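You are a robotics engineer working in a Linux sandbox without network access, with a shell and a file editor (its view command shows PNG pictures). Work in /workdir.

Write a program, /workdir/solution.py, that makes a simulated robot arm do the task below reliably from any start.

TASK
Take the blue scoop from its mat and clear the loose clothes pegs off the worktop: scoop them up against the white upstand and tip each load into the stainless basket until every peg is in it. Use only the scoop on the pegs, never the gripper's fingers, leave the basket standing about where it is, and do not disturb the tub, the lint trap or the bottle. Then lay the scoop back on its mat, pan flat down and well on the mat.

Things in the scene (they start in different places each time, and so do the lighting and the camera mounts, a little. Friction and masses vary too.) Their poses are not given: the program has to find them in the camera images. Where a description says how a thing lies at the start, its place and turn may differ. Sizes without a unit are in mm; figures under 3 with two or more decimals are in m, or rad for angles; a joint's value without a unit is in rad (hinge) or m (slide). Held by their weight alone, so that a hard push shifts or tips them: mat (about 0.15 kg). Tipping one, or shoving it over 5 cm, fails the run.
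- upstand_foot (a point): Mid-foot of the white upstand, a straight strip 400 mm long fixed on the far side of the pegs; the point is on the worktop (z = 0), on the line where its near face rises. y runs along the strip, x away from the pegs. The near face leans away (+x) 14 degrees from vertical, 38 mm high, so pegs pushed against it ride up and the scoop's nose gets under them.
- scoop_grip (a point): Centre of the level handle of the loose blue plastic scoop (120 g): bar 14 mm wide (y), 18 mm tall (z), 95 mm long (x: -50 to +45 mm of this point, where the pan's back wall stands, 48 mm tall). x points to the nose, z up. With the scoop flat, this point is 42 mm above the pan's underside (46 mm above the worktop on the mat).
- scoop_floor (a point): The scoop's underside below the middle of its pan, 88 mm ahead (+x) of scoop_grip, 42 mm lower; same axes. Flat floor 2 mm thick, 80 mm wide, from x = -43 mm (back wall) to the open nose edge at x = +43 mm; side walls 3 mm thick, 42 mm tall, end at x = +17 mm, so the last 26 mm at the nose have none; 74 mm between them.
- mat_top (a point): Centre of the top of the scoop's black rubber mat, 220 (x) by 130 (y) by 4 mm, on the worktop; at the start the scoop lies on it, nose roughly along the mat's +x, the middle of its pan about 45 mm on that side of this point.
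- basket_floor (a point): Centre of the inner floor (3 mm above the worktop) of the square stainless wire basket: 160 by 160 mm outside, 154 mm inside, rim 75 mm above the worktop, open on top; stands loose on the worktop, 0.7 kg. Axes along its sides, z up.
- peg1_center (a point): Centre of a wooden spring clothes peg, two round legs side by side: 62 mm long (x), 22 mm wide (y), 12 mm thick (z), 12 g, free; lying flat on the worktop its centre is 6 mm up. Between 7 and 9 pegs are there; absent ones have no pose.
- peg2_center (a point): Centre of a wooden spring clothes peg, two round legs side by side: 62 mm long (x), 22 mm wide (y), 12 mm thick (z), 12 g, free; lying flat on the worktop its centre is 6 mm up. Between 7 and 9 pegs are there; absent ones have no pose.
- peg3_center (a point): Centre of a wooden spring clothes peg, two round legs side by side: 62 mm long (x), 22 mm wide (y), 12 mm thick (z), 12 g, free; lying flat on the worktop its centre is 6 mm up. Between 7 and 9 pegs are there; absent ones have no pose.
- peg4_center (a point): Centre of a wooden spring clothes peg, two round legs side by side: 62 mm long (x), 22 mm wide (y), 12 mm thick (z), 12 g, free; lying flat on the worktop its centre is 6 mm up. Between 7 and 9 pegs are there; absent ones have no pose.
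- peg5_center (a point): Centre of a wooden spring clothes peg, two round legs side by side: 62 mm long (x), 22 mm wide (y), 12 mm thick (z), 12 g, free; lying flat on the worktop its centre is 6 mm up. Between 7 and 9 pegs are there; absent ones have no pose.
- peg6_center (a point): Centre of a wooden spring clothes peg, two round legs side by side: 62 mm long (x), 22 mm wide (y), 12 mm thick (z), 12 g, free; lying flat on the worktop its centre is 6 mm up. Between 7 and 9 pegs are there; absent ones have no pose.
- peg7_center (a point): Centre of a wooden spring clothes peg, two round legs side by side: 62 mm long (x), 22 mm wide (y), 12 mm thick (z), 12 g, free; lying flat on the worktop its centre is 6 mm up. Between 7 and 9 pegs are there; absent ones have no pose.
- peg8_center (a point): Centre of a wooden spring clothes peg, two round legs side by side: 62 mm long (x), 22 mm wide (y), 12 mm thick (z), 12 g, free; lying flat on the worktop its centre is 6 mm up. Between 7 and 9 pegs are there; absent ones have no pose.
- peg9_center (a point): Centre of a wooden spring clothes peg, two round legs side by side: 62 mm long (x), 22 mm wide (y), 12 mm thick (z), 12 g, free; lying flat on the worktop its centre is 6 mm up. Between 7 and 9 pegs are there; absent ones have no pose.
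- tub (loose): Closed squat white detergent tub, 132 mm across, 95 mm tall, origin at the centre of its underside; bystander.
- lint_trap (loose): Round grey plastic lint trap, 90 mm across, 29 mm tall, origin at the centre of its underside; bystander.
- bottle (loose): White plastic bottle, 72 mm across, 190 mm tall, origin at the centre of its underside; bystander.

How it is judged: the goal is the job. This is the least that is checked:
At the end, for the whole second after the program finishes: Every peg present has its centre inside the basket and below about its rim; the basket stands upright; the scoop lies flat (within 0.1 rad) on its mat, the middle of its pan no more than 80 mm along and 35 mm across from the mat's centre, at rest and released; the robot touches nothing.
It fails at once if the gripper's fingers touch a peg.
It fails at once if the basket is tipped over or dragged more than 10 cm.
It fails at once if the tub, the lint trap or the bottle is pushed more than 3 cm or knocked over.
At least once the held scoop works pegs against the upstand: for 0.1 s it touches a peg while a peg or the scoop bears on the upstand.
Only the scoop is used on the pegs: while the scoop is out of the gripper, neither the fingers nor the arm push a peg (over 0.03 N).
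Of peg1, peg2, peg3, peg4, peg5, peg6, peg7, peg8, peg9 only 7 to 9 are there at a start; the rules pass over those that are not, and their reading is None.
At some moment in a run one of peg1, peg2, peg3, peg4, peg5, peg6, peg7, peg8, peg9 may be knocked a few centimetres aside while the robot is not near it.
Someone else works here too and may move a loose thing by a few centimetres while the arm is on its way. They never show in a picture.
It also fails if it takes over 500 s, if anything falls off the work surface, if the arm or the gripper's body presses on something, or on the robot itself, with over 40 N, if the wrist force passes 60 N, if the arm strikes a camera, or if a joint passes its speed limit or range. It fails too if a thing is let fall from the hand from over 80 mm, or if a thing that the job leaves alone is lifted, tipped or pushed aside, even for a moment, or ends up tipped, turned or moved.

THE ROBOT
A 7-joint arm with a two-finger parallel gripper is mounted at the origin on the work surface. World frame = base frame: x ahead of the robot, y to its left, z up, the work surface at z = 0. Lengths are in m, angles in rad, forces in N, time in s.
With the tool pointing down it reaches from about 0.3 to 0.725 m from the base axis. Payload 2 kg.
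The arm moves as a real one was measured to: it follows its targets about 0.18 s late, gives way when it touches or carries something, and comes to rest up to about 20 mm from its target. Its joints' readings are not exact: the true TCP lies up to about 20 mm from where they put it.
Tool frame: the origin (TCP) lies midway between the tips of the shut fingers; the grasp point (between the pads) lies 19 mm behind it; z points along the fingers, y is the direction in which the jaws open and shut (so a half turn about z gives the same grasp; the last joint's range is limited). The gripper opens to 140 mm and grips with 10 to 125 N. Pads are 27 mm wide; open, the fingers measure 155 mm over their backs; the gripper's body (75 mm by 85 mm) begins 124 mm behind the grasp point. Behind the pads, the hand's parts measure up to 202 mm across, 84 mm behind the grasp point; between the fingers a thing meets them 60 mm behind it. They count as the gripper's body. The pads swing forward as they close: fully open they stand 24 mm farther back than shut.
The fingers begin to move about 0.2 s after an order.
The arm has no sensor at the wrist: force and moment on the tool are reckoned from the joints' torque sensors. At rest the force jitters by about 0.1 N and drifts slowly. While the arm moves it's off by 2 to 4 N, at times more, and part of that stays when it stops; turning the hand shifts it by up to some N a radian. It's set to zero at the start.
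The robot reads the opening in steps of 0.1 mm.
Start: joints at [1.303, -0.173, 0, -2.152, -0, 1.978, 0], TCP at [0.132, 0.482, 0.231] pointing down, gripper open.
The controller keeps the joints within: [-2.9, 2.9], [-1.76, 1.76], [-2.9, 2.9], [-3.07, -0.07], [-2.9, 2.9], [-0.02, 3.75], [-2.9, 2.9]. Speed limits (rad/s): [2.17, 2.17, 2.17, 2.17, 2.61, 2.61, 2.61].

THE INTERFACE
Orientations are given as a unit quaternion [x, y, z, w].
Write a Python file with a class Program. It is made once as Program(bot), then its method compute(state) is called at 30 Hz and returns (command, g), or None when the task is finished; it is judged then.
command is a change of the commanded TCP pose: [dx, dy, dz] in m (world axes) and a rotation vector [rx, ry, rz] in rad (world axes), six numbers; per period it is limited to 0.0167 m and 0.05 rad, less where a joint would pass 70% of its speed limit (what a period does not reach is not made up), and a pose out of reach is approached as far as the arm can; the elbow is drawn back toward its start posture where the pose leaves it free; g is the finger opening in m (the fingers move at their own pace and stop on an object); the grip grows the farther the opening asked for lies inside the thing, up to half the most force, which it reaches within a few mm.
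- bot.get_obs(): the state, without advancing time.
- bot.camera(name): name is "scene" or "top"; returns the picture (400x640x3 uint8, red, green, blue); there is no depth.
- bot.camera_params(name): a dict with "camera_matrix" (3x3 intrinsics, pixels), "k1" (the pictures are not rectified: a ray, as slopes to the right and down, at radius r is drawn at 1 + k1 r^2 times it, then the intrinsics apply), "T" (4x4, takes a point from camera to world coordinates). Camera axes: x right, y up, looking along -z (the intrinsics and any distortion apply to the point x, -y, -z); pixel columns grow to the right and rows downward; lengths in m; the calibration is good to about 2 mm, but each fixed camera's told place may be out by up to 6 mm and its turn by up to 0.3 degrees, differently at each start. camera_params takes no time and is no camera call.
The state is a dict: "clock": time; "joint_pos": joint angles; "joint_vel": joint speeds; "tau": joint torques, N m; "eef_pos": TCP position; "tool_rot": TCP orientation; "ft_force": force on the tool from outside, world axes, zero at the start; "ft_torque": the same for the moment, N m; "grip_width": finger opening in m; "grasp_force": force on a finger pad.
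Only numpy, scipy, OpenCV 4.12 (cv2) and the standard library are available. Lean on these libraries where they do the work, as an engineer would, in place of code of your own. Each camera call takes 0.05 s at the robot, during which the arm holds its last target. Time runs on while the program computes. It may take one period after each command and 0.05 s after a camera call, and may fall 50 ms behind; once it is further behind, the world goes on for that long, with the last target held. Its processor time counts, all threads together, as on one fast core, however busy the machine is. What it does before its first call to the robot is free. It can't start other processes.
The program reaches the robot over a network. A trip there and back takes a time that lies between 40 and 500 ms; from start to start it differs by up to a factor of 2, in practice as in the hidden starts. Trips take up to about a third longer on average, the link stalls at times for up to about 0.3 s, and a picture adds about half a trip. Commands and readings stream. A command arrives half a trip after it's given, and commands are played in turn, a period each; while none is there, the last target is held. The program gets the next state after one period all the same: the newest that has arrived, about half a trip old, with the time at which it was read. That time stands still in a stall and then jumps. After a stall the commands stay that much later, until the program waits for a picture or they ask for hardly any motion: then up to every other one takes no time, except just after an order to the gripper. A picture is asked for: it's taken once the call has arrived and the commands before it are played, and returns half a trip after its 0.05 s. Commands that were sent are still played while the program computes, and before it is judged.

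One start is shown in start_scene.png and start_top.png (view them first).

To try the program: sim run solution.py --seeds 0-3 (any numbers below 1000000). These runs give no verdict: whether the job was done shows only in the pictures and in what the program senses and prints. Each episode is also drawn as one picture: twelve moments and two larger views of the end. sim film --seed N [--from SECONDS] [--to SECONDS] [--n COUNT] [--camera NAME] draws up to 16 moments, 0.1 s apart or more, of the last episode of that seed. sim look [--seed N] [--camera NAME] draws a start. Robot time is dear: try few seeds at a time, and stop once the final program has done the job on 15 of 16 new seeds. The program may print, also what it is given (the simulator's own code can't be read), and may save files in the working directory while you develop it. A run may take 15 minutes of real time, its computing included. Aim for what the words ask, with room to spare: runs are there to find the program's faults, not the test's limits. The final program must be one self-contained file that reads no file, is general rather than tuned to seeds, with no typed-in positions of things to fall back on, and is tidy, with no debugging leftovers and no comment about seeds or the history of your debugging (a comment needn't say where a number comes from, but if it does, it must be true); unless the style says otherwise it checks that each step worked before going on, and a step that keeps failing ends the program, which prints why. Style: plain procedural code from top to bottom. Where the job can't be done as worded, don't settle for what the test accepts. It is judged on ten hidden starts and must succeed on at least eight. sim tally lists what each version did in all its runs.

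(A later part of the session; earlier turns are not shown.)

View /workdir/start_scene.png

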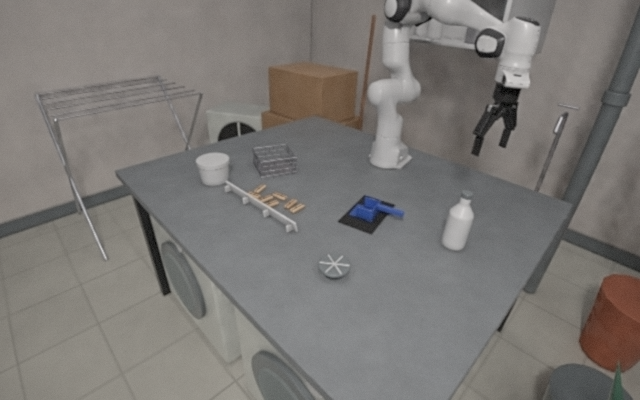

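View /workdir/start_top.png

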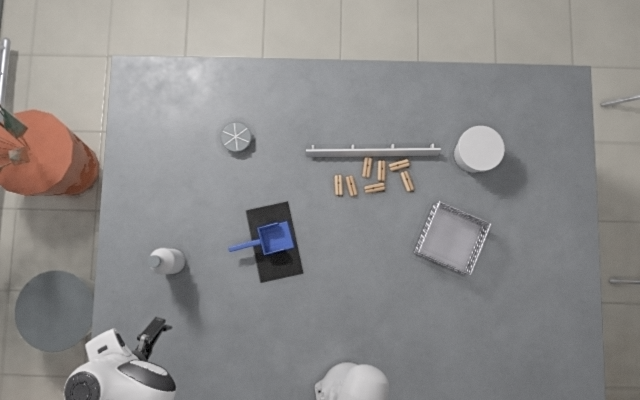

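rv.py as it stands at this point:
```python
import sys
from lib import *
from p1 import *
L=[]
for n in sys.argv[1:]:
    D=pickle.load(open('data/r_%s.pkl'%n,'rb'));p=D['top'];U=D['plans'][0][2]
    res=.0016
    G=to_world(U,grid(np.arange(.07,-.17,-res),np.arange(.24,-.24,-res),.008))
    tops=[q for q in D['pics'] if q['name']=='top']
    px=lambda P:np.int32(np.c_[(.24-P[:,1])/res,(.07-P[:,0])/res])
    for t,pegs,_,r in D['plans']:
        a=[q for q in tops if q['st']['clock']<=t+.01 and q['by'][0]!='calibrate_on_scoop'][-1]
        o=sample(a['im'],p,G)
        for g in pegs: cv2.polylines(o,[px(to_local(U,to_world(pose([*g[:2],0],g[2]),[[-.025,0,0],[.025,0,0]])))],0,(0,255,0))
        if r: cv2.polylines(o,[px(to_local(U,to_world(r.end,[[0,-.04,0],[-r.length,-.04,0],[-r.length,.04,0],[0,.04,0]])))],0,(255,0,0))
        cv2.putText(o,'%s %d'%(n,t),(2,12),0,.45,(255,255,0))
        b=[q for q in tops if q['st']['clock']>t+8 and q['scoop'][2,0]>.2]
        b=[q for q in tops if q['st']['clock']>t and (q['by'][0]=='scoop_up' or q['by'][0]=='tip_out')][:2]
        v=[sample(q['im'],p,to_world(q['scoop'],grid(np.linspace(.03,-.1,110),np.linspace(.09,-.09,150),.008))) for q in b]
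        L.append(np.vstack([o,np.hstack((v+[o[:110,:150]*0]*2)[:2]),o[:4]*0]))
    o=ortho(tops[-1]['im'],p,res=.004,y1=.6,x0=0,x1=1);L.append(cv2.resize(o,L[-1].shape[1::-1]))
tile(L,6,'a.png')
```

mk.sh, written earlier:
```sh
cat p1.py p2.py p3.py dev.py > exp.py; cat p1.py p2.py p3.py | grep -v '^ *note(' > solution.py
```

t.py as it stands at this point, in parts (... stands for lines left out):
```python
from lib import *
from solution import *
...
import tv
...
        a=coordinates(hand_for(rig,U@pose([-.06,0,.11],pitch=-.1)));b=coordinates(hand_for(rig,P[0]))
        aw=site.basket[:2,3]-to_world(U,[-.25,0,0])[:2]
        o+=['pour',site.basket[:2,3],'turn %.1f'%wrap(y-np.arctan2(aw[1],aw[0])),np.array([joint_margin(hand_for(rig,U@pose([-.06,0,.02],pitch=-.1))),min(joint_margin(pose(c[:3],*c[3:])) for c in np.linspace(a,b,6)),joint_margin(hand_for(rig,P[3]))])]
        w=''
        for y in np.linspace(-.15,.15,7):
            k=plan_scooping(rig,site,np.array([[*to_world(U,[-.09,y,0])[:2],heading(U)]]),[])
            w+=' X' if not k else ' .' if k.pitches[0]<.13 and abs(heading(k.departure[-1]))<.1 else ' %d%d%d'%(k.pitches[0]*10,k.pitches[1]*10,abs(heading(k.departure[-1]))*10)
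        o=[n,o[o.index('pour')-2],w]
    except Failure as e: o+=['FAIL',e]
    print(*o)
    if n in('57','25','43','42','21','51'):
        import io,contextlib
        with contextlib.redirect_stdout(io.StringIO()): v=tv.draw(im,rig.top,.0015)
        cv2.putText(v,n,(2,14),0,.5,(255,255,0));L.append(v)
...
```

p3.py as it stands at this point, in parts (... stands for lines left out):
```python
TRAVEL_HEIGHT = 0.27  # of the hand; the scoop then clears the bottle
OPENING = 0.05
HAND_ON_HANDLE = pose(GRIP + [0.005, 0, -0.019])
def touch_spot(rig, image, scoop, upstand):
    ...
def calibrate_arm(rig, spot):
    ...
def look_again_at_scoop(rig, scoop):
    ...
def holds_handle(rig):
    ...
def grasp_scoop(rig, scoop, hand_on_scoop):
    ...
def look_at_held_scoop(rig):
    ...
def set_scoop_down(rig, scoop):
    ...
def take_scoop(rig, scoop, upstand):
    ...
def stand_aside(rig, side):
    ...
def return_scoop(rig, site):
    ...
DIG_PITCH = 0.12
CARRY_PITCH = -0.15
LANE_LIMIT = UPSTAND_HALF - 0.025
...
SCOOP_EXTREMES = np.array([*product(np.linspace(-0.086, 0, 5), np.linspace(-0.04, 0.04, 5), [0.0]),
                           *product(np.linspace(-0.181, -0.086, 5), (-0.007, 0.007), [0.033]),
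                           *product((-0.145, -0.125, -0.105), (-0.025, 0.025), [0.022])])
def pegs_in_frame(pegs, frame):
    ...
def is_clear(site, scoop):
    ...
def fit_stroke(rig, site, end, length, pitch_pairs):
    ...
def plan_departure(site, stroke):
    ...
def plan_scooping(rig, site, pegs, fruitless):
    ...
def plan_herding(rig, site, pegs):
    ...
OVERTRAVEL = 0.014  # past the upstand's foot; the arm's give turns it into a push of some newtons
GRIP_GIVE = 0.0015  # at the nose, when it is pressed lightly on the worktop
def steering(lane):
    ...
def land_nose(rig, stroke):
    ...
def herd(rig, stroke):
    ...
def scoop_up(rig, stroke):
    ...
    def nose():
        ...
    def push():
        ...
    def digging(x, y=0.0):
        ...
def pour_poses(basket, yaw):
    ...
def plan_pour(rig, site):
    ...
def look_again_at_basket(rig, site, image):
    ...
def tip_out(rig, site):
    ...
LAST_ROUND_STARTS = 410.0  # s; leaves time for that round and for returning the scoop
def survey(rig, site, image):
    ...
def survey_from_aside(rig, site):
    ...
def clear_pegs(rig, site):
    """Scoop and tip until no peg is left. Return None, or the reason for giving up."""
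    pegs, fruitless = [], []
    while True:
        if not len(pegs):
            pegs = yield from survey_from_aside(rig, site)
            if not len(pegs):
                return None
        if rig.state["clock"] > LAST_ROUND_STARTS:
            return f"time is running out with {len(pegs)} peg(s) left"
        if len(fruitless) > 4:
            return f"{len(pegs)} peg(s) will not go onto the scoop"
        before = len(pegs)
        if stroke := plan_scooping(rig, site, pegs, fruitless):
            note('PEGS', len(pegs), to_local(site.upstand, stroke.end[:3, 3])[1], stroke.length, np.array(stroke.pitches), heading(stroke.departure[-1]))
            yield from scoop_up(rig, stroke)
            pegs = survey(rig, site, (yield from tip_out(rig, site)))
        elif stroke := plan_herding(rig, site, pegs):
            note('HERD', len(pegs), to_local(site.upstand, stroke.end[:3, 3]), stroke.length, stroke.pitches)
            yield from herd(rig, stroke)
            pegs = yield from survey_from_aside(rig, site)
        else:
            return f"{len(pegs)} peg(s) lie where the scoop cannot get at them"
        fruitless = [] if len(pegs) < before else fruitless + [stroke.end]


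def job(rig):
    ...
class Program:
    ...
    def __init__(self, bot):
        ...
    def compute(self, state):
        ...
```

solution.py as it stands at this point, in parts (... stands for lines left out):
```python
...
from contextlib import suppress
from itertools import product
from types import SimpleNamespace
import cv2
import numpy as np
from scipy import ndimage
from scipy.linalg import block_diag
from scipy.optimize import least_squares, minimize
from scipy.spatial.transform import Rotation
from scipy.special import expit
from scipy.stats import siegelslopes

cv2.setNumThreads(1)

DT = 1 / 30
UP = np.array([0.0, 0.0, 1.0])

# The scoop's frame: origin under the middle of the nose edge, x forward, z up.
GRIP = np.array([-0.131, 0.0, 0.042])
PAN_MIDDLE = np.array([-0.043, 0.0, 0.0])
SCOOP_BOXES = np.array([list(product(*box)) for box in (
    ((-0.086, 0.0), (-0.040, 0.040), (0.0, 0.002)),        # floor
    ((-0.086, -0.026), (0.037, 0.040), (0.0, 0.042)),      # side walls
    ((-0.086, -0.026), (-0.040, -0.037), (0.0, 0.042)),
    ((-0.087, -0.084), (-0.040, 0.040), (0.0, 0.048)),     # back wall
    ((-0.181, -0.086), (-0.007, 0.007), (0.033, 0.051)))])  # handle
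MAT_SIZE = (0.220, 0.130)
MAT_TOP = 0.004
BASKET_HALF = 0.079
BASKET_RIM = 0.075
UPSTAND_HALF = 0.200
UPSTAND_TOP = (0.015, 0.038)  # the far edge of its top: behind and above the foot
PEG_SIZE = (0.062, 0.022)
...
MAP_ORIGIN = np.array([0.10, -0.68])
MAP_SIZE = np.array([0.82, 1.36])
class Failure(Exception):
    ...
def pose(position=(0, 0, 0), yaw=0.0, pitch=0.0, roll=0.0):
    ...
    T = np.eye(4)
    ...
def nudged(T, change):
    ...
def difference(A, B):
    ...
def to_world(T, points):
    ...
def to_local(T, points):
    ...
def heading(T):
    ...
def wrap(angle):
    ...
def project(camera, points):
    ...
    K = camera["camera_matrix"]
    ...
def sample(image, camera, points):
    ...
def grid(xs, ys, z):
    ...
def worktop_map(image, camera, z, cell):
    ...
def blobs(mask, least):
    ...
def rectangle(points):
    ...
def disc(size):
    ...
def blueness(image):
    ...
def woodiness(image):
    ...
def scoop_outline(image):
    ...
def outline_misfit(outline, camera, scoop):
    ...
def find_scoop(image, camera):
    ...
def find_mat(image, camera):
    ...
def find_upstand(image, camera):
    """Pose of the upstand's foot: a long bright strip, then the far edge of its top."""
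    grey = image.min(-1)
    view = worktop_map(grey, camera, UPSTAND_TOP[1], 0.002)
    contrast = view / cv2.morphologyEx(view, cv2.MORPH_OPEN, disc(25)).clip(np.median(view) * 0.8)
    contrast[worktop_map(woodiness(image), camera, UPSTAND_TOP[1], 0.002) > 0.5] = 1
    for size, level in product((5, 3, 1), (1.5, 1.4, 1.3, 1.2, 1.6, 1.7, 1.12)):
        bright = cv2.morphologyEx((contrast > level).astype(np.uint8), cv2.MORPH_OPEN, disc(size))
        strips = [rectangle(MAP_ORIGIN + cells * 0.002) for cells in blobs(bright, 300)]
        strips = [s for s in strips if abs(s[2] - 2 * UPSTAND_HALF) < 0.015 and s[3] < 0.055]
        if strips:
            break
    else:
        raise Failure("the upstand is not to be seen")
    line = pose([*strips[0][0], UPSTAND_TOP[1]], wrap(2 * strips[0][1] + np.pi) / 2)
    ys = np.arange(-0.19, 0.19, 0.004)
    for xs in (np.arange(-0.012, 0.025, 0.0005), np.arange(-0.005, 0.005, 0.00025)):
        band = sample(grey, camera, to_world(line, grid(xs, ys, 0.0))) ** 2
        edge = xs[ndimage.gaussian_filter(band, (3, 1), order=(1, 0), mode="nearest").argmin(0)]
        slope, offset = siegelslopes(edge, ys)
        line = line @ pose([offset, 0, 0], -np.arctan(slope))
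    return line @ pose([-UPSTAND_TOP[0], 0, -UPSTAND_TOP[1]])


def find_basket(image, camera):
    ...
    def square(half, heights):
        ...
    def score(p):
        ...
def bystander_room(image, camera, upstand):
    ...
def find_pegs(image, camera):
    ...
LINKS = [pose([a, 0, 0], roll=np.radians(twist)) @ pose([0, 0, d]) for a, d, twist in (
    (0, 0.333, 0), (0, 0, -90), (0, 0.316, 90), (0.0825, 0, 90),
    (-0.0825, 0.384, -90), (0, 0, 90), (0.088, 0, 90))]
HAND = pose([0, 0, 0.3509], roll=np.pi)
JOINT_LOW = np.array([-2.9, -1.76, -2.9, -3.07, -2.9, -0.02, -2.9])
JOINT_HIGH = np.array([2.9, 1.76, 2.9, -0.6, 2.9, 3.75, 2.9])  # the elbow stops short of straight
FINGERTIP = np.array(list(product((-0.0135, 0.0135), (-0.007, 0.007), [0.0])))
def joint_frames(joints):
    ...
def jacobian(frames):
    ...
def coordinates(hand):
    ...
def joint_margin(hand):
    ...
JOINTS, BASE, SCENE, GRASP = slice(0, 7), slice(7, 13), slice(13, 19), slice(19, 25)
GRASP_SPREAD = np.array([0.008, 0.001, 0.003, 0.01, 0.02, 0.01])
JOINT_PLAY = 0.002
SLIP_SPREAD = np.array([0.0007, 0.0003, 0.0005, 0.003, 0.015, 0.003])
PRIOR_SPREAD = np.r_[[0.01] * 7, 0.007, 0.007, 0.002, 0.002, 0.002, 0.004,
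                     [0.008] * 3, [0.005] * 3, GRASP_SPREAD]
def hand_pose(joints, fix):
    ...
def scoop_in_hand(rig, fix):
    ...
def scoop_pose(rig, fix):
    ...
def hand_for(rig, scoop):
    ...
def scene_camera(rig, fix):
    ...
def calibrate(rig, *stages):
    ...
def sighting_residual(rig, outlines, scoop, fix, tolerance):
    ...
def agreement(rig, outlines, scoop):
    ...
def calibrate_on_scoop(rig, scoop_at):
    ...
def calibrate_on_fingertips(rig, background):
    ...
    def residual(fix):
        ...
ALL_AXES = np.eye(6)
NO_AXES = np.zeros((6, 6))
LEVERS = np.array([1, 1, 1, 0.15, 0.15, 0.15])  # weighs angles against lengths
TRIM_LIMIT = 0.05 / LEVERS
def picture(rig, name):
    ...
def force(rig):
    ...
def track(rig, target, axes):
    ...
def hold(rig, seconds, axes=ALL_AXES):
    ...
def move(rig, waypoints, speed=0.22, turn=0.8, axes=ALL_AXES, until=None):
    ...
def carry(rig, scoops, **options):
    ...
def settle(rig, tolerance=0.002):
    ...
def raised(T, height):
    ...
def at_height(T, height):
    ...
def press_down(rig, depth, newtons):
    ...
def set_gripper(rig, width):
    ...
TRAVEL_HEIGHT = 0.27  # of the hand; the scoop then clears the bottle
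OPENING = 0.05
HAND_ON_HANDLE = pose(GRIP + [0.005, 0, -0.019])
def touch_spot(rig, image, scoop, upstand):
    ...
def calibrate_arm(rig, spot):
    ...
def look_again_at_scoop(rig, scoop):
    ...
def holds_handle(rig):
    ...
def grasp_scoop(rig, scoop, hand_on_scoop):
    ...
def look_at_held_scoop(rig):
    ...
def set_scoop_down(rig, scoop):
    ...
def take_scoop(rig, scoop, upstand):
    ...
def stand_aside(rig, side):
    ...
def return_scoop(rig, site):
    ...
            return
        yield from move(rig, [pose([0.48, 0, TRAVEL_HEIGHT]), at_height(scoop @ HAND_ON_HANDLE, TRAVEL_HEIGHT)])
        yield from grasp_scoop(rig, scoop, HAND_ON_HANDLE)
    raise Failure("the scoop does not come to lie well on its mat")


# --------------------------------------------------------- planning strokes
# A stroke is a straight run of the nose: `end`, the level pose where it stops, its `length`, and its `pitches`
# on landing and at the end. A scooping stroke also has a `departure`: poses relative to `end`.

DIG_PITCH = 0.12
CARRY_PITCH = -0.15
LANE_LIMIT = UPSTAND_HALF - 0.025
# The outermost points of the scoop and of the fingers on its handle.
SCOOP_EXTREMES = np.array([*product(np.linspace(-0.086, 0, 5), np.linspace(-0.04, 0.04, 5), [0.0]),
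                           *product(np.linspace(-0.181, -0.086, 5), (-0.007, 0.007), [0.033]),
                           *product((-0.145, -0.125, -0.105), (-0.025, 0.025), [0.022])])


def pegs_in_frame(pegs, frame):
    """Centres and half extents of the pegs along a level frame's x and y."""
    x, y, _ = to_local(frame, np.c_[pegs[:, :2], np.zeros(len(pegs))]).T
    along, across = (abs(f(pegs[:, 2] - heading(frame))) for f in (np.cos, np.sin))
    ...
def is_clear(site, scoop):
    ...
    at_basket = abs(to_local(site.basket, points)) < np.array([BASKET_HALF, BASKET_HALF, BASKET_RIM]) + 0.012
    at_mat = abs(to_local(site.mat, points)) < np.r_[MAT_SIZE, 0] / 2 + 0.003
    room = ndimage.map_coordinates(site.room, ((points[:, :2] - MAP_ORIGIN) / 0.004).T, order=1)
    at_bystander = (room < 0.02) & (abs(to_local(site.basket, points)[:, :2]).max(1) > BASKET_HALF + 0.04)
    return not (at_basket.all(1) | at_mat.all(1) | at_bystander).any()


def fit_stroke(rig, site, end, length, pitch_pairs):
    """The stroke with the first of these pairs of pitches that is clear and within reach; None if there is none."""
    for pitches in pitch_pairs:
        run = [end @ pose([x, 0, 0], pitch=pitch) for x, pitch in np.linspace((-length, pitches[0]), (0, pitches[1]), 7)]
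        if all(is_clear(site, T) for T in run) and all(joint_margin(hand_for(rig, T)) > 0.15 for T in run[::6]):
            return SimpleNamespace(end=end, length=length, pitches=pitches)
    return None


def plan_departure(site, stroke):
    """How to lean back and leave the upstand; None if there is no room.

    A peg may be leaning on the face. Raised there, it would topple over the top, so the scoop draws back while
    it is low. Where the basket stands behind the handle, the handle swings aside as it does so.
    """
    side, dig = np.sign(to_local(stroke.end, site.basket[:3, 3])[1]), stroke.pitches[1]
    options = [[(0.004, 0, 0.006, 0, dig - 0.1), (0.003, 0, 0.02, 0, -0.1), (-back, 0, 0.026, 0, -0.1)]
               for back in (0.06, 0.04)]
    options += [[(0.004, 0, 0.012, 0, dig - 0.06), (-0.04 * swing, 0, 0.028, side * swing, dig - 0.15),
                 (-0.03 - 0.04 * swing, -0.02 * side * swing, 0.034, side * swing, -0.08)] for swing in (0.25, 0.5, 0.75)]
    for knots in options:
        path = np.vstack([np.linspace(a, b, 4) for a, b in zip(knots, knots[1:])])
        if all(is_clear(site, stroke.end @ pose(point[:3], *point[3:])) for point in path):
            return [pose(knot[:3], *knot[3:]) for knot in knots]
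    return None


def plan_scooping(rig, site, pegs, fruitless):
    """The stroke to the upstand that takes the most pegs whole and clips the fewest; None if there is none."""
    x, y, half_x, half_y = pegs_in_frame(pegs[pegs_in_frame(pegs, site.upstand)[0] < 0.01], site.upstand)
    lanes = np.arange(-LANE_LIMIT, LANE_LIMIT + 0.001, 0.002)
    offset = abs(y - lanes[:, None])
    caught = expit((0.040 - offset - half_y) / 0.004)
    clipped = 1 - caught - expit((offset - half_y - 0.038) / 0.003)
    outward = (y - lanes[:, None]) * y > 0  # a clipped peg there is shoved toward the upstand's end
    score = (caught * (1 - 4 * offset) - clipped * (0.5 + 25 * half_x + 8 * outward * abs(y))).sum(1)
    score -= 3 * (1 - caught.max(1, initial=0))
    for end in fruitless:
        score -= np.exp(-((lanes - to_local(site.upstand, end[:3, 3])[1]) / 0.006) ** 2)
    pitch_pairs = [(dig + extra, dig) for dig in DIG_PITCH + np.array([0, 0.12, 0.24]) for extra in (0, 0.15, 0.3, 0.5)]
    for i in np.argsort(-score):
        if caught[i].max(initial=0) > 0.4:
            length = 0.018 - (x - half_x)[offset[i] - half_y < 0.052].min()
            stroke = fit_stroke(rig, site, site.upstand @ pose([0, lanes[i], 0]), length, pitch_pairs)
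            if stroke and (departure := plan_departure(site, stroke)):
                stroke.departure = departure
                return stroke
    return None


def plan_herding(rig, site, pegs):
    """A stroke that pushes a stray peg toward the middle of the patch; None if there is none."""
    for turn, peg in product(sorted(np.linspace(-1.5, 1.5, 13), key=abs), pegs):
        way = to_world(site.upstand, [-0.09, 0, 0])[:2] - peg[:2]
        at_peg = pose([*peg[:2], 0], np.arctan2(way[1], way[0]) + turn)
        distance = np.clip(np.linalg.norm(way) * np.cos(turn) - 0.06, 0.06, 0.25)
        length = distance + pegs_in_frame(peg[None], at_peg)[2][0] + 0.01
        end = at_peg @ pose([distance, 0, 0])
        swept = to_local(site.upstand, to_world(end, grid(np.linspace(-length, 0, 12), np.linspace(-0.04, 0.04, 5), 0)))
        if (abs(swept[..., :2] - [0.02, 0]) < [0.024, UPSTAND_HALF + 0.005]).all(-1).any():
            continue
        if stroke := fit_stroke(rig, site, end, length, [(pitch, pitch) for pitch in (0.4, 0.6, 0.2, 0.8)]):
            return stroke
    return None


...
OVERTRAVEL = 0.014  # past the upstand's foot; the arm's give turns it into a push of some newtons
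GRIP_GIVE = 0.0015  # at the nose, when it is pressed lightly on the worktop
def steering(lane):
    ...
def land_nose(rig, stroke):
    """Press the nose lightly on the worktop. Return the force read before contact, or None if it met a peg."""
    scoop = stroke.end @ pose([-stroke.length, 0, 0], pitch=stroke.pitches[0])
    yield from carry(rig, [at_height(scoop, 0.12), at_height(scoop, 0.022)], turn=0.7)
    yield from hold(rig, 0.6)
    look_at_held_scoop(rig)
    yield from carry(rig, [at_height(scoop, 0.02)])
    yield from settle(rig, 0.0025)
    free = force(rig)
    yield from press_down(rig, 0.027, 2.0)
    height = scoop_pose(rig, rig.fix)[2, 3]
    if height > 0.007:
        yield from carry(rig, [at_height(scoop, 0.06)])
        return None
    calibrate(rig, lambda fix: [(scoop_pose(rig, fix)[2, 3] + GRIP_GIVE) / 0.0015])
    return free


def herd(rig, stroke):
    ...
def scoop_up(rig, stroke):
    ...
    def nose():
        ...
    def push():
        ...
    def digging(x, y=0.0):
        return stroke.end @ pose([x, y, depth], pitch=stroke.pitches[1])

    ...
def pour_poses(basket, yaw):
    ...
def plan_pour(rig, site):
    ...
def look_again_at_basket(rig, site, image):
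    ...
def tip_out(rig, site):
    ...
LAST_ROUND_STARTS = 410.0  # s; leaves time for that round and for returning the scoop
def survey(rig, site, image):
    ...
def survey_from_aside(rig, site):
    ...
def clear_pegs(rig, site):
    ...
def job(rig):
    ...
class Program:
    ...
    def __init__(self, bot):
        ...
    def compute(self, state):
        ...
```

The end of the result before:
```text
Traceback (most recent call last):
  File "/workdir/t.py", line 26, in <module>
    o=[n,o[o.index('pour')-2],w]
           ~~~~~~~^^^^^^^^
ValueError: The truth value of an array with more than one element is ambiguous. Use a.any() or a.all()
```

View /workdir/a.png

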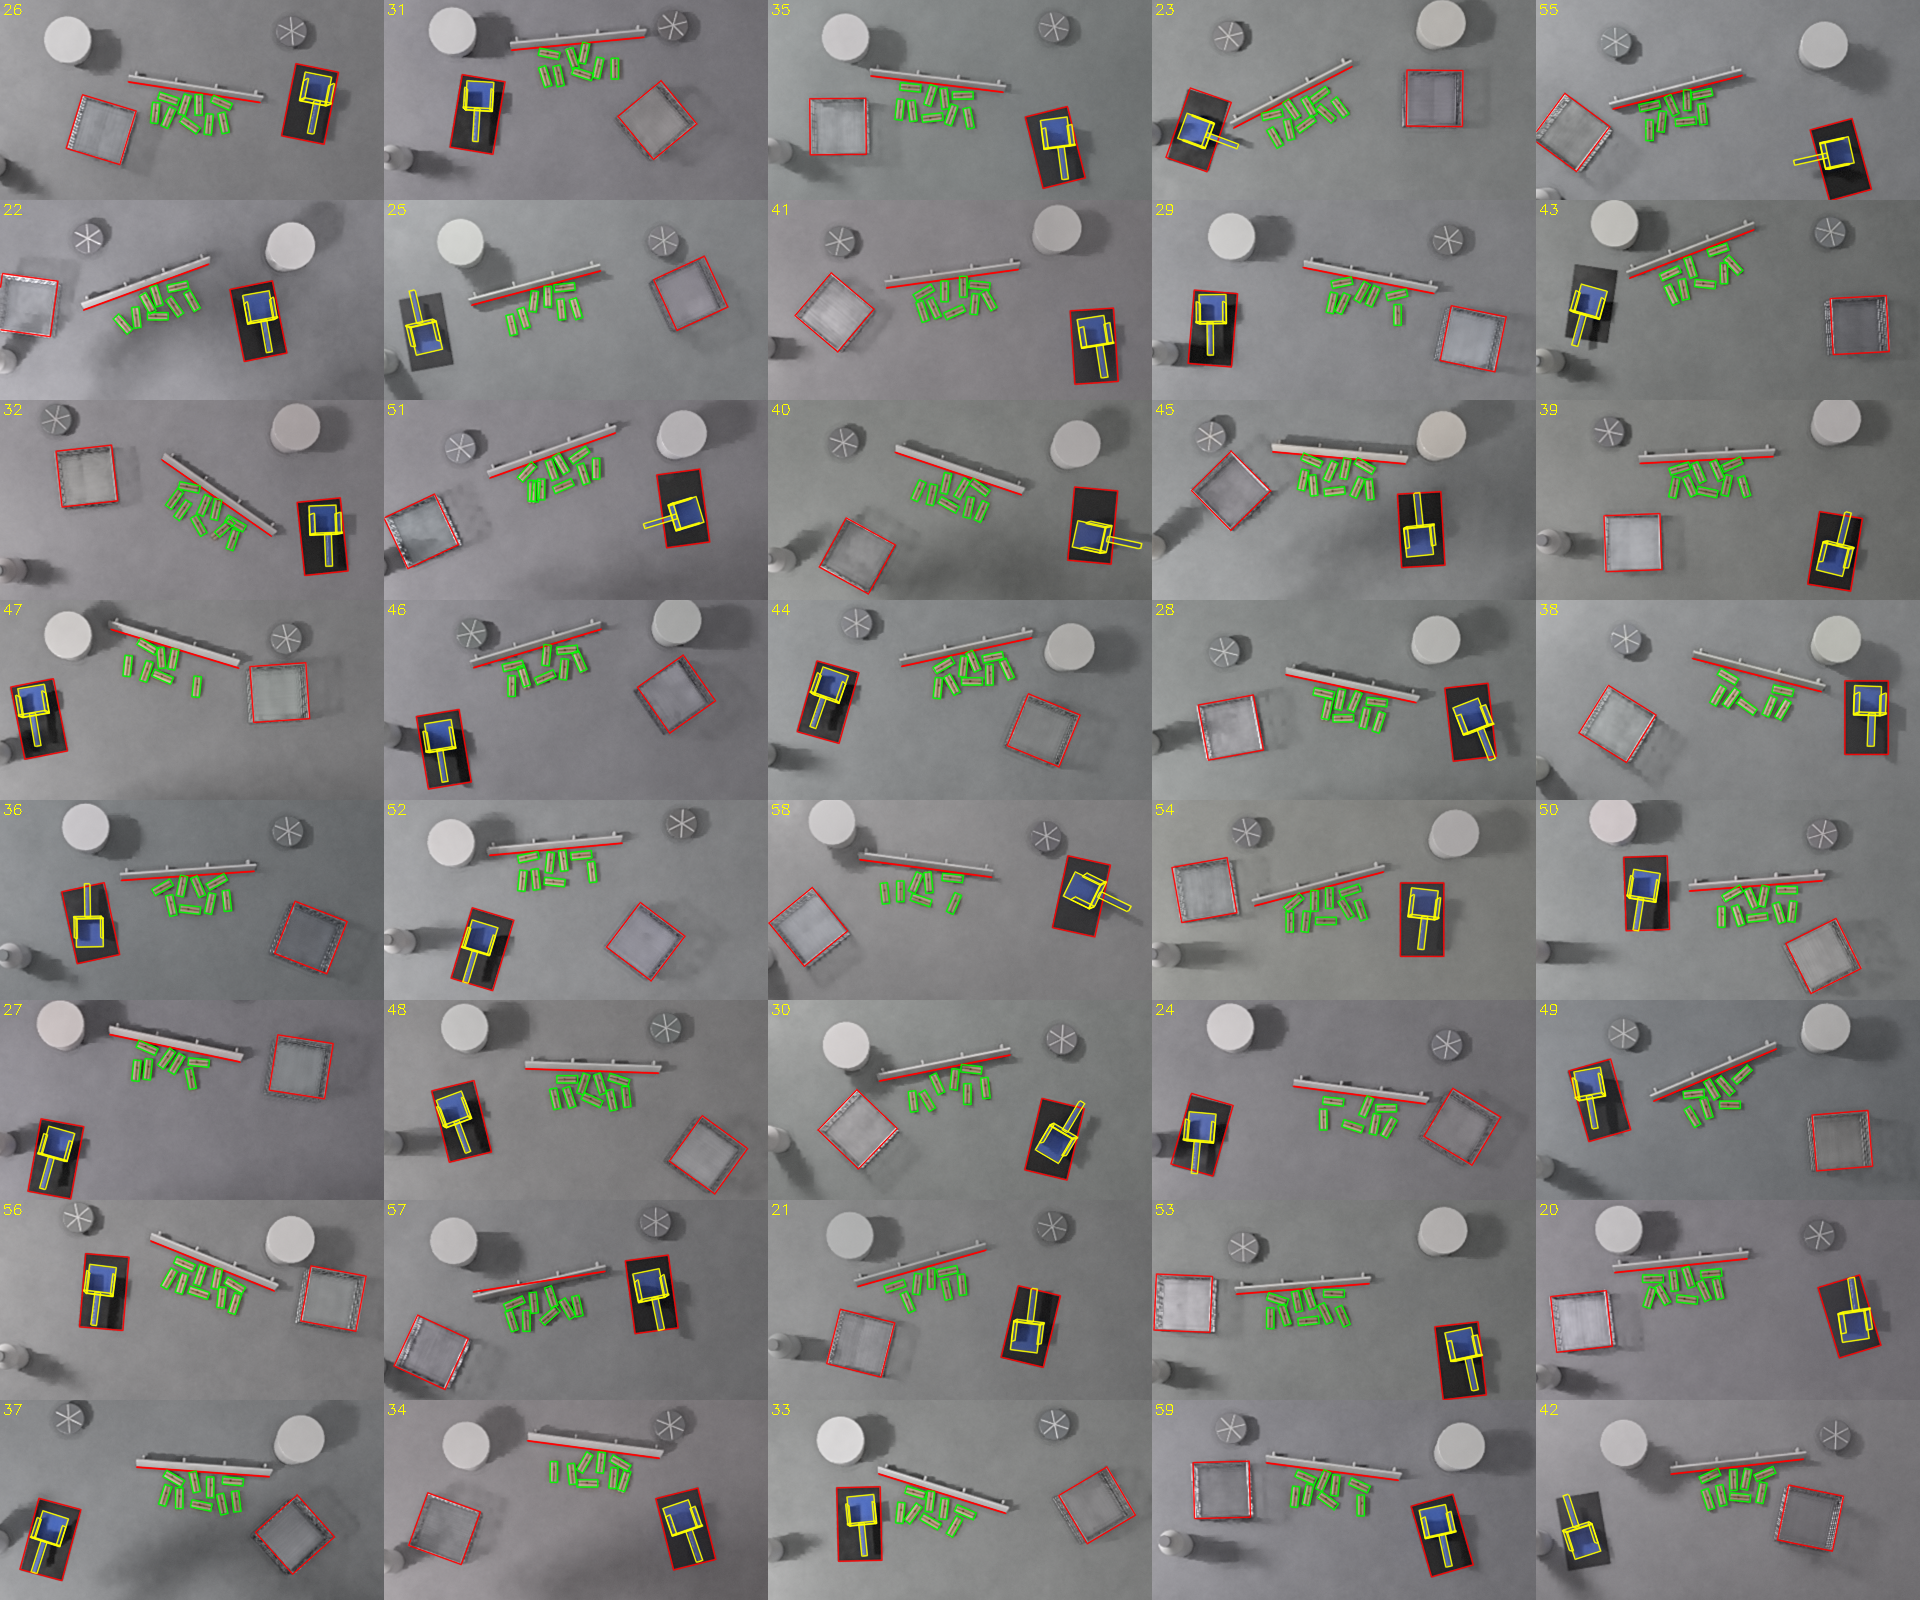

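```bash
cd /workdir; sed -i "s/o\[o.index('pour')-2\]/o[7]/" t.py; python3 t.py | paste - -
```

View /workdir/a.png

```text
26 t 0.00  . . . . . . X	31 t 0.00  X 720 410 . . . .
35 t 0.01  . . . . . . 830	23 t 0.01  . . . . . . .
55 t 0.01  . . . . . . .	s_23066 t 0.01  . . . . . . 830
22 t 0.01  . . . . . . .	25 t 0.00  . . . . . . .
41 t 0.00  . . . . . . .	s_29331 t 0.00  . . . . . . .
29 t 0.00  . . . . . . .	43 t 0.00  . . . . . . .
s_3062 t 0.01  . . . . . . .	32 t 0.01  210 210 . . . . .
51 t 0.00  . . . . . . .	s_37690 t 0.01  . . . . . . 210
40 t 0.01  . . . . . 610 610	s_42752 t 0.01  . . . . . . .
s_43186 t 0.00  . . . . . . .	45 t 0.00  610 . . . . . .
39 t 0.01  . . . . . . X	47 t 0.00  . . . . . . .
46 t 0.00  . . . . . . .	44 t 0.03  X X 610 . . . .
s_57912 t 0.00  210 . . . . . .	28 t 0.01  . . . . . . .
38 t 0.00  . . . . . . .	36 t 0.01  . . . . . . .
52 t 0.00  720 410 . . . . 210	58 t 0.01  . . . . . . 720
54 t 0.00  . . . . . . .	50 t 0.02  X X X . . . .
27 t 0.01  . . . . . . .	s_66272 t 0.00  . . . . . 210 210
48 t 0.01  . . . . . . .	30 t 0.01  . . . . . . X
s_72954 t 0.01  . . . . . . .	24 t 0.00  . . . . . . .
49 t 0.00  410 . . . . . .	56 t 0.00  . . . . . . .
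57 t 0.00  . . . . . . .	21 t 0.02  . . . . . X X
53 t 0.00  . . . . . . .	20 t 0.00  . . . . . . .
37 t 0.01  X . . . . . .	s_88072 t 0.00  . . . . . . .
34 t 0.01  . . . . . . .	33 t 0.00  210 . . . . 410 330
s_92254 t 0.01  . . . . . . .	59 t 0.01  . . . . . . .
s_93689 t 0.00  . . . . . . .	42 t 0.00  X X 830 . . . .
```

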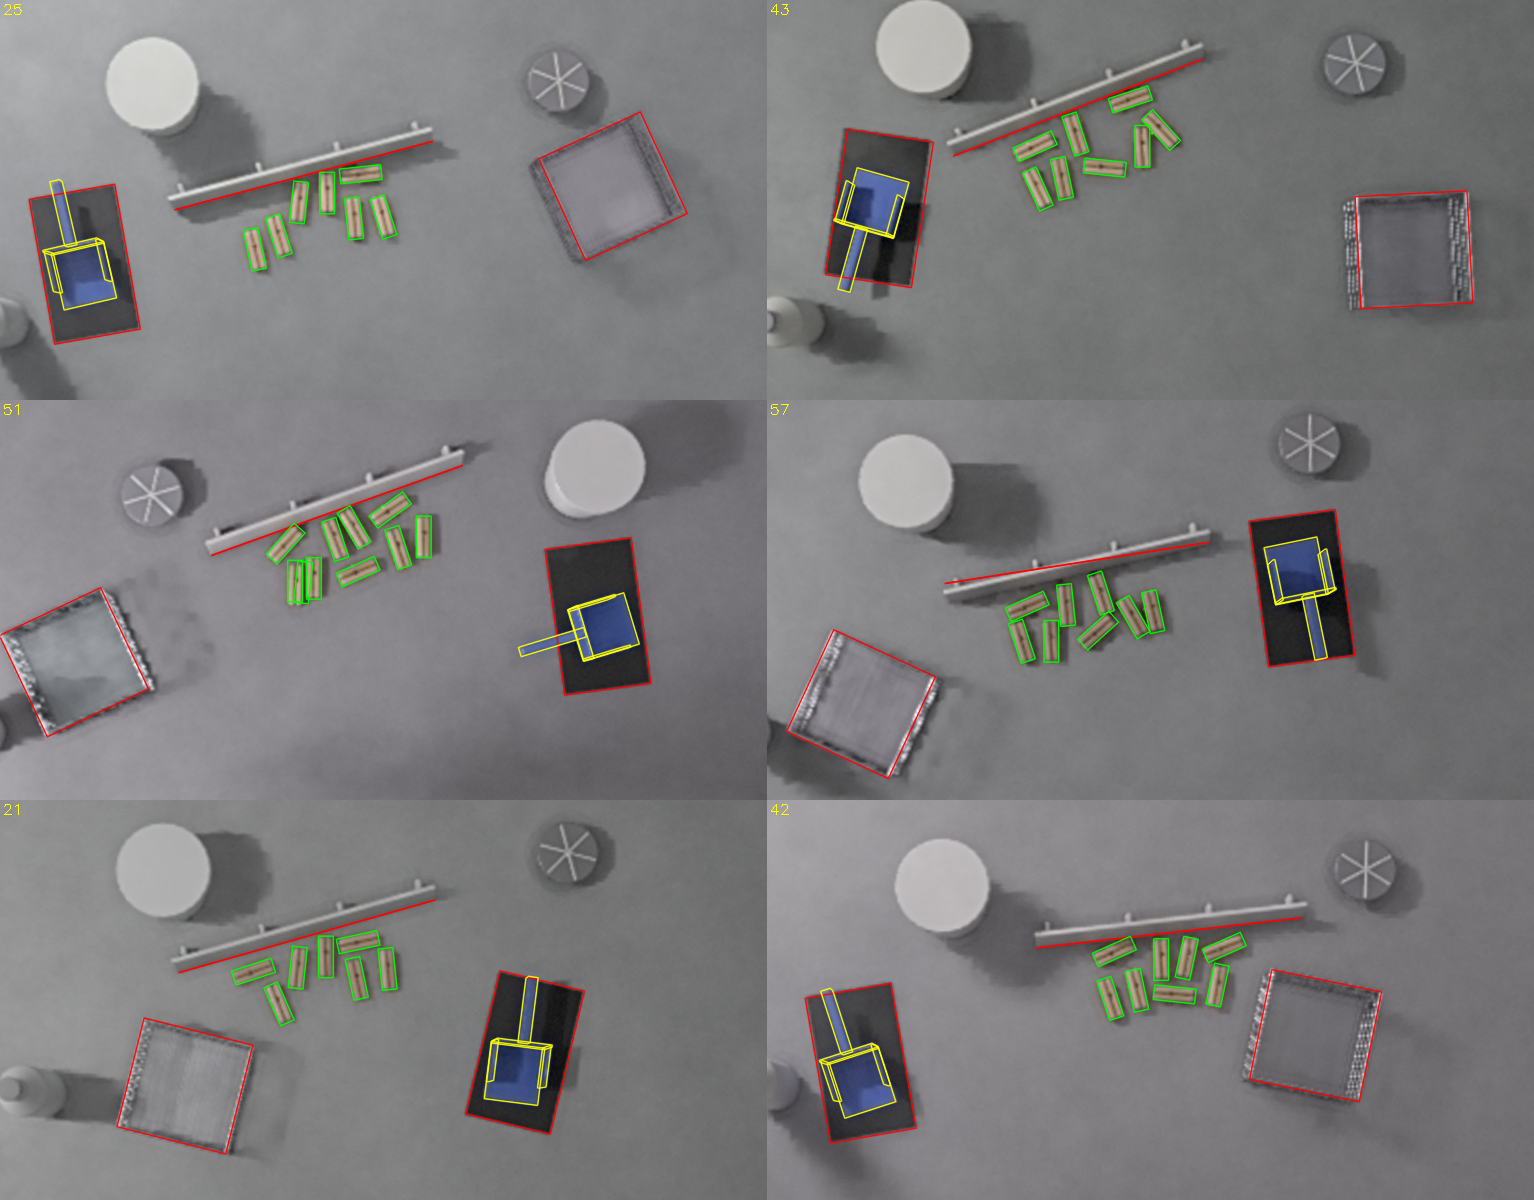

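```bash
cd /workdir; cp solution.py old.py; python3 - <<'E'
s=open('p1.py').read()
a=s.index('    for xs in (np.arange(-0.012');b=s.index('    return line @ pose([-UPSTAND_TOP[0]')
s=s[:a]+'''    xs = np.arange(-0.025, 0.025, 0.0005)
    lines = [line @ pose(yaw=turn) for turn in np.arange(-0.12, 0.12, 0.002)]
    profiles = [(sample(grey, camera, to_world(T, grid(xs, ys, 0.0))) ** 2).mean(1) for T in lines]
    slopes = ndimage.gaussian_filter1d(profiles, 3, order=1, mode="nearest")
    best, at = np.unravel_index(slopes.argmin(), slopes.shape)
    return lines[best] @ pose([xs[at] - UPSTAND_TOP[0], 0, -UPSTAND_TOP[1]])
'''+s[s.index('\n',b)+1:]
s=s.replace("from scipy.stats import siegelslopes\n","")
open('p1.py','w').write(s)
s=open('p3.py').read()
a=s.index('# A stroke is a');b=s.index('\nDIG_PITCH')
s=s[:a]+'''# A stroke is a straight run of the nose from its `landing` pose to the level pose `end`, where the scoop arrives
# with `pitch`. A scooping stroke also has a `departure`: poses relative to `end`.
'''+s[b:]
s=s.replace("LANE_LIMIT = UPSTAND_HALF - 0.025\n",'''LANE_LIMIT = UPSTAND_HALF - 0.025
# Ways to hold the scoop, the plainest first: its turn and pitch on landing, and its pitch at the upstand.
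POSTURES = sorted(((turn, DIG_PITCH + steeper + extra, DIG_PITCH + steeper)
                   for turn, steeper, extra in product((0, 0.25, 0.5, 0.75), (0, 0.12, 0.24), (0, 0.15, 0.3))), key=sum)
''')
a=s.index('def fit_stroke');b=s.index('def plan_departure')
s=s[:a]+'''def make_stroke(rig, site, end, length, turn, landing_pitch, pitch):
    """The stroke with the handle turned away from the basket on landing; None if it is not clear or out of reach."""
    side = np.sign(to_local(site.upstand, site.basket[:3, 3])[1])
    run = [end @ pose([x, 0, 0], *angles)
           for x, *angles in np.linspace((-length - 0.025 * turn, side * turn, landing_pitch), (0, 0, pitch), 7)]
    if all(is_clear(site, T) for T in run) and all(joint_margin(hand_for(rig, T)) > 0.15 for T in run[::6]):
        return SimpleNamespace(landing=run[0], end=end, length=length, pitch=pitch)
    return None


'''+s[b:]
s=s.replace("np.sign(to_local(stroke.end, site.basket[:3, 3])[1]), stroke.pitches[1]","np.sign(to_local(site.upstand, site.basket[:3, 3])[1]), stroke.pitch")
a=s.index('    pitch_pairs = ');b=s.index('def plan_herding')
s=s[:a]+'''    for i in np.argsort(-score):
        if caught[i].max(initial=0) > 0.4:
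            length = 0.018 - (x - half_x)[offset[i] - half_y < 0.052].min()
            for posture in POSTURES:
                stroke = make_stroke(rig, site, site.upstand @ pose([0, lanes[i], 0]), length, *posture)
                if stroke and (departure := plan_departure(site, stroke)):
                    stroke.departure = departure
                    return stroke
    return None


'''+s[b:]
s=s.replace('''        if stroke := fit_stroke(rig, site, end, length, [(pitch, pitch) for pitch in (0.4, 0.6, 0.2, 0.8)]):
            return stroke
''','''        for pitch in (0.4, 0.6, 0.2, 0.8):
            if stroke := make_stroke(rig, site, end, length, 0, pitch, pitch):
                return stroke
''')
s=s.replace("scoop = stroke.end @ pose([-stroke.length, 0, 0], pitch=stroke.pitches[0])","scoop = stroke.landing").replace("np.array(stroke.pitches)","coordinates(stroke.landing)[3:5] - [heading(stroke.end), 0], stroke.pitch").replace("stroke.pitches[1]","stroke.pitch").replace("stroke.pitches","stroke.pitch")
open('p3.py','w').write(s)
s=open('t.py').read()
a=s.index("            w+=");b=s.index("        o=[n,o")
s=s[:a]+'''            if k: c=np.int32(abs(np.r_[coordinates(k.landing)[3:5]-[heading(k.end),0],k.pitch,heading(k.departure[-1])])*10+.01)
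            w+=' X' if not k else ' '+('%d%d%d%d'%tuple(c)).replace('0110','.')
        import old
        e=difference(U,old.find_upstand(im,rig.top))*1000
        if abs(e).max()>3: w+=str(e)
'''+s[b:]
open('t.py','w').write(s)
E
sh mk.sh; python3 t.py | grep -v '\. \. \. \. \. \. \.$'
```

```text
26 t 0.00  . . . . . . X
31 t 0.00  X 7632 2110 . . . .
35 t 0.00  . . . . . . 7112
s_23066 t 0.00  . . . . . . 5110
32 t 0.00  0210 0210 . . . . .
s_37690 t 0.00  . . . . . . 0210
40 t 0.00  . . . . . 5110 0520
45 t 0.00  0330 . . . . . 5222
39 t 0.00  . . . . . 7110 X
44 t 0.06  X 7112 2110 . . . .
s_57912 t 0.00  0210 . . . . . .
52 t 0.00  5110 2110 . . . . 0210
58 t 0.00  . . . . . . 2110
50 t 0.06  X X 5110 . . . .
s_66272 t 0.00  . . . . . 0210 0210
30 t 0.01  . . . . . . 5110
24 t 0.00  7112 . . . . . .
49 t 0.00  2110 . . . . . .
57 t 0.00  . . . . . . .[-16.07  -4.8    0.     0.     0.    71.35]
21 t 0.03  . . . . . 7222 X
37 t 0.00  X . . . . . .
33 t 0.00  0210 . . . . 0410 0330
s_92254 t 0.00  . . . . . . 5112
42 t 0.00  X X 2110 . . . .
```

```bash
cd /workdir; sim run exp.py --seeds 42,50,21,46 > o1.txt; cat o1.txt;  python3 rv.py $(cat o1.txt | grep -o 'r_[0-9]*.pkl' | tr -dc '0-9\n')
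```

View /workdir/a.png

```text
seed 42: ran (238.99 s, 4.76 s of it while the program computed)
  peaks (forces smoothed over 0.04 s; joint_speed as a share of its limit): {'wrist_N': 21.0, 'joint_speed': 0.36}; upsets: ['peg4 knocked at 36.7 s']
  printed:
    1.5 lag 0.6208 [ 0.652 -0.052] [ 0.489 -0.255]
    15.6   cal [-7.9 -0.5 -5.  -3.4 12.5  1.6] grasp [0. 0. 0. 0. 0. 0.]
    46.6 PEGS 8 0.085 0.1398 [0.   0.12] 0.12 0.0
    60.6 pushed -0.0112 11.9337
    64.6  wiggled -0.0022 8.3105
    81.0 PEGS 6 0.149 0.063 [-0.    0.12] 0.12 0.0
    94.5 pushed -0.0013 9.5185
    111.1 PEGS 5 0.031 0.1081 [-0.    0.12] 0.12 0.0
    124.5 pushed -0.0024 11.1242
    141.1 PEGS 4 -0.043 0.1416 [-0.25  0.12] 0.12 0.0
    154.0 pushed -0.0567 15.8764
    157.7  wiggled -0.0597 13.2907
    163.3  wiggled -0.0038 9.6946
    179.7 PEGS 2 0.031 0.0828 [-0.    0.12] 0.12 0.0
    193.9 pushed -0.0026 11.4009
    236.8 LAID 0.0276 -0.0035
    Stopped: 1 peg(s) lie where the scoop cannot get at them.
    c96 l79 l64 c60 c72 c87 c74 c75 c75 c78
    data/r_9801.pkl margin [1.597 1.085 2.433 0.447 2.409 1.076 0.185] trim [0.014 0.01  0.012 0.029 0.027 0.037]
seed 50: stopped at 456.92 s: the program stopped with an error, or used up its computing time (456.92 s, 8.47 s of it while the program computed)
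  peaks (forces smoothed over 0.04 s; joint_speed as a share of its limit): {'wrist_N': 14.61, 'joint_speed': 0.38}
  printed:
    Traceback (most recent call last):
      File "/workdir/exp.py", line 1077, in compute
        if o is None: pickle.dump(_D,open(nm,'wb'))
                      ~~~~~~~~~~~^^^^^^^^^^^^^^^^^^
    OSError: [Errno 27] File too large
    1.8 lag 0.6958 [ 0.594 -0.108] [ 0.382 -0.293]
    16.7   cal [-13.3 -11.6  -4.5  -3.2  15.9  -8.3] grasp [0. 0. 0. 0. 0. 0.]
    38.4   cal [ 3.  10.4 -2.1  3.1 -4.2 16.2] grasp [-1.9  0.3 -1.9 -0.3  2.4  2.3]
    45.7 PEGS 9 0.121 0.1381 [-0.    0.12] 0.12 0.0
    59.3 pushed -0.0019 10.5055
    76.2 PEGS 8 0.065 0.1339 [-0.    0.12] 0.12 0.0
    92.3 pushed -0.0019 9.8339
    109.2 PEGS 6 -0.003 0.1373 [0.   0.12] 0.12 0.0
    123.9 pushed -0.0013 7.6442
    140.7 HERD 3 [-0.09  -0.002  0.   ] 0.0857 0.4
    154.2 down [-0.786  1.965  8.946] 0.0062
    166.6 PEGS 3 0.011 0.1359 [0.   0.12] 0.12 0.0
    179.2 pushed -0.0014 8.5014
    196.1 HERD 2 [-0.102 -0.051  0.   ] 0.0878 0.4
    222.9 HERD 2 [-0.119  0.004  0.   ] 0.0836 0.4
    245.1 PEGS 2 0.015 0.1658 [-0.    0.12] 0.12 0.0
    258.8 pushed -0.0014 5.3026
    275.6 PEGS 1 -0.089 0.0485 [0.   0.66] 0.36 -0.5
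    290.6 pushed -0.0025 3.9853
    308.8 PEGS 1 -0.085 0.0382 [-0.    0.51] 0.36 -0.5
    325.6 pushed -0.0032 4.3443
    343.5 PEGS 1 -0.093 0.0385 [-0.    0.51] 0.36 -0.5
    356.9 pushed -0.0034 6.233
    374.5 PEGS 1 -0.099 0.0371 [0.   0.51] 0.36 -0.5
    387.9 pushed -0.0036 5.8086
    405.5 PEGS 1 -0.103 0.0374 [-0.    0.51] 0.36 -0.5
    417.5 pushed -0.0034 3.1936
    456.7 LAID 0.0317 0.001
    Stopped: time is running out with 1 peg(s) left.
    c90 l65 l65 c77 c72 c72 c78 c68 c76 c67 c84 c76 c78 c44 c41 c41 c41 c84
    data/r_65195.pkl margin [1.597 1.082 2.5   0.27  2.185 1.068 0.886] trim [0.013 0.01  0.011 0.027 0.035 0.031]
seed 21: ran (254.05 s, 5.92 s of it while the program computed)
  peaks (forces smoothed over 0.04 s; joint_speed as a share of its limit): {'wrist_N': 16.28, 'joint_speed': 0.39}; upsets: ['peg2 knocked at 45.0 s']
  printed:
    1.4 lag 0.5979 [0.646 0.09 ] [0.419 0.265]
    73.3 PEGS 7 -0.143 0.0985 [-0.    0.12] 0.12 0.0
    85.9 pushed -0.0011 5.9043
    102.1 PEGS 6 -0.047 0.1323 [0.   0.12] 0.12 0.0
    114.9 pushed -0.0346 14.8945
    119.7  wiggled -0.0025 12.1534
    135.7 PEGS 4 -0.111 0.0796 [-0.    0.12] 0.12 0.0
    150.1 pushed -0.0014 7.6197
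    166.0 PEGS 3 0.015 0.1374 [0.   0.12] 0.12 0.0
    181.2 pushed -0.0028 11.626
    197.4 PEGS 2 0.079 0.138 [0.75 0.12] 0.12 0.0
    210.6 pushed -0.0023 8.9223
    251.7 LAID 0.031 -0.0013
    Done: no peg is left on the worktop, and the scoop is back on its mat.
    c96 l66 l57 c50 l74 l72 c60 c63 c64 c65 c60 c65 c75
    data/r_7712.pkl margin [1.597 1.133 2.486 0.432 2.316 1.069 0.468] trim [0.012 0.012 0.012 0.024 0.033 0.059]
seed 46: ran (249.6 s, 5.29 s of it while the program computed)
  peaks (forces smoothed over 0.04 s; joint_speed as a share of its limit): {'wrist_N': 20.25, 'joint_speed': 0.32}; upsets: ['peg5 knocked at 63.7 s']
  printed:
    1.6 lag 0.6542 [0.706 0.091] [ 0.558 -0.307]
    14.9   cal [-8.8 -4.  -4.7 -6.8 12.1  0.8] grasp [0. 0. 0. 0. 0. 0.]
    39.1 PEGS 8 0.085 0.1374 [-0.    0.12] 0.12 0.0
    51.5 down [-2.171  0.962  3.149] -0.0049
    56.5 pushed -0.0005 11.1634
    74.4 PEGS 5 -0.121 0.134 [-0.    0.12] 0.12 0.0
    91.1 pushed -0.0006 6.7127
    109.3 PEGS 4 -0.057 0.134 [-0.    0.12] 0.12 0.0
    127.9 pushed -0.0343 15.9864
    132.7  wiggled -0.0016 12.6444
    150.9 PEGS 2 0.017 0.1349 [0.   0.12] 0.12 0.0
    167.1 pushed -0.0003 6.3675
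    185.3 PEGS 1 -0.127 0.0809 [-0.    0.12] 0.12 0.0
    204.1 pushed -0.0011 13.1714
    247.4 LAID 0.0323 0.0014
    Done: no peg is left on the worktop, and the scoop is back on its mat.
    c91 l70 l72 c76 c89 c73 c74 c86 c74 c76
    data/r_50953.pkl margin [1.597 1.116 2.423 0.363 2.169 1.111 1.185] trim [0.014 0.008 0.011 0.028 0.03  0.029]
seed 21 drawn, picture: /workdir/pics/film_71_21.png
seed 42 drawn, picture: /workdir/pics/film_71_42.png
seed 46 drawn, picture: /workdir/pics/film_71_46.png
seed 50 drawn, picture: /workdir/pics/film_71_50.png
4 run
Traceback (most recent call last):
  File "/workdir/rv.py", line 6, in <module>
    D=pickle.load(open('data/r_%s.pkl'%n,'rb'));p=D['top'];U=D['plans'][0][2]
_pickle.UnpicklingError: pickle data was truncated
```

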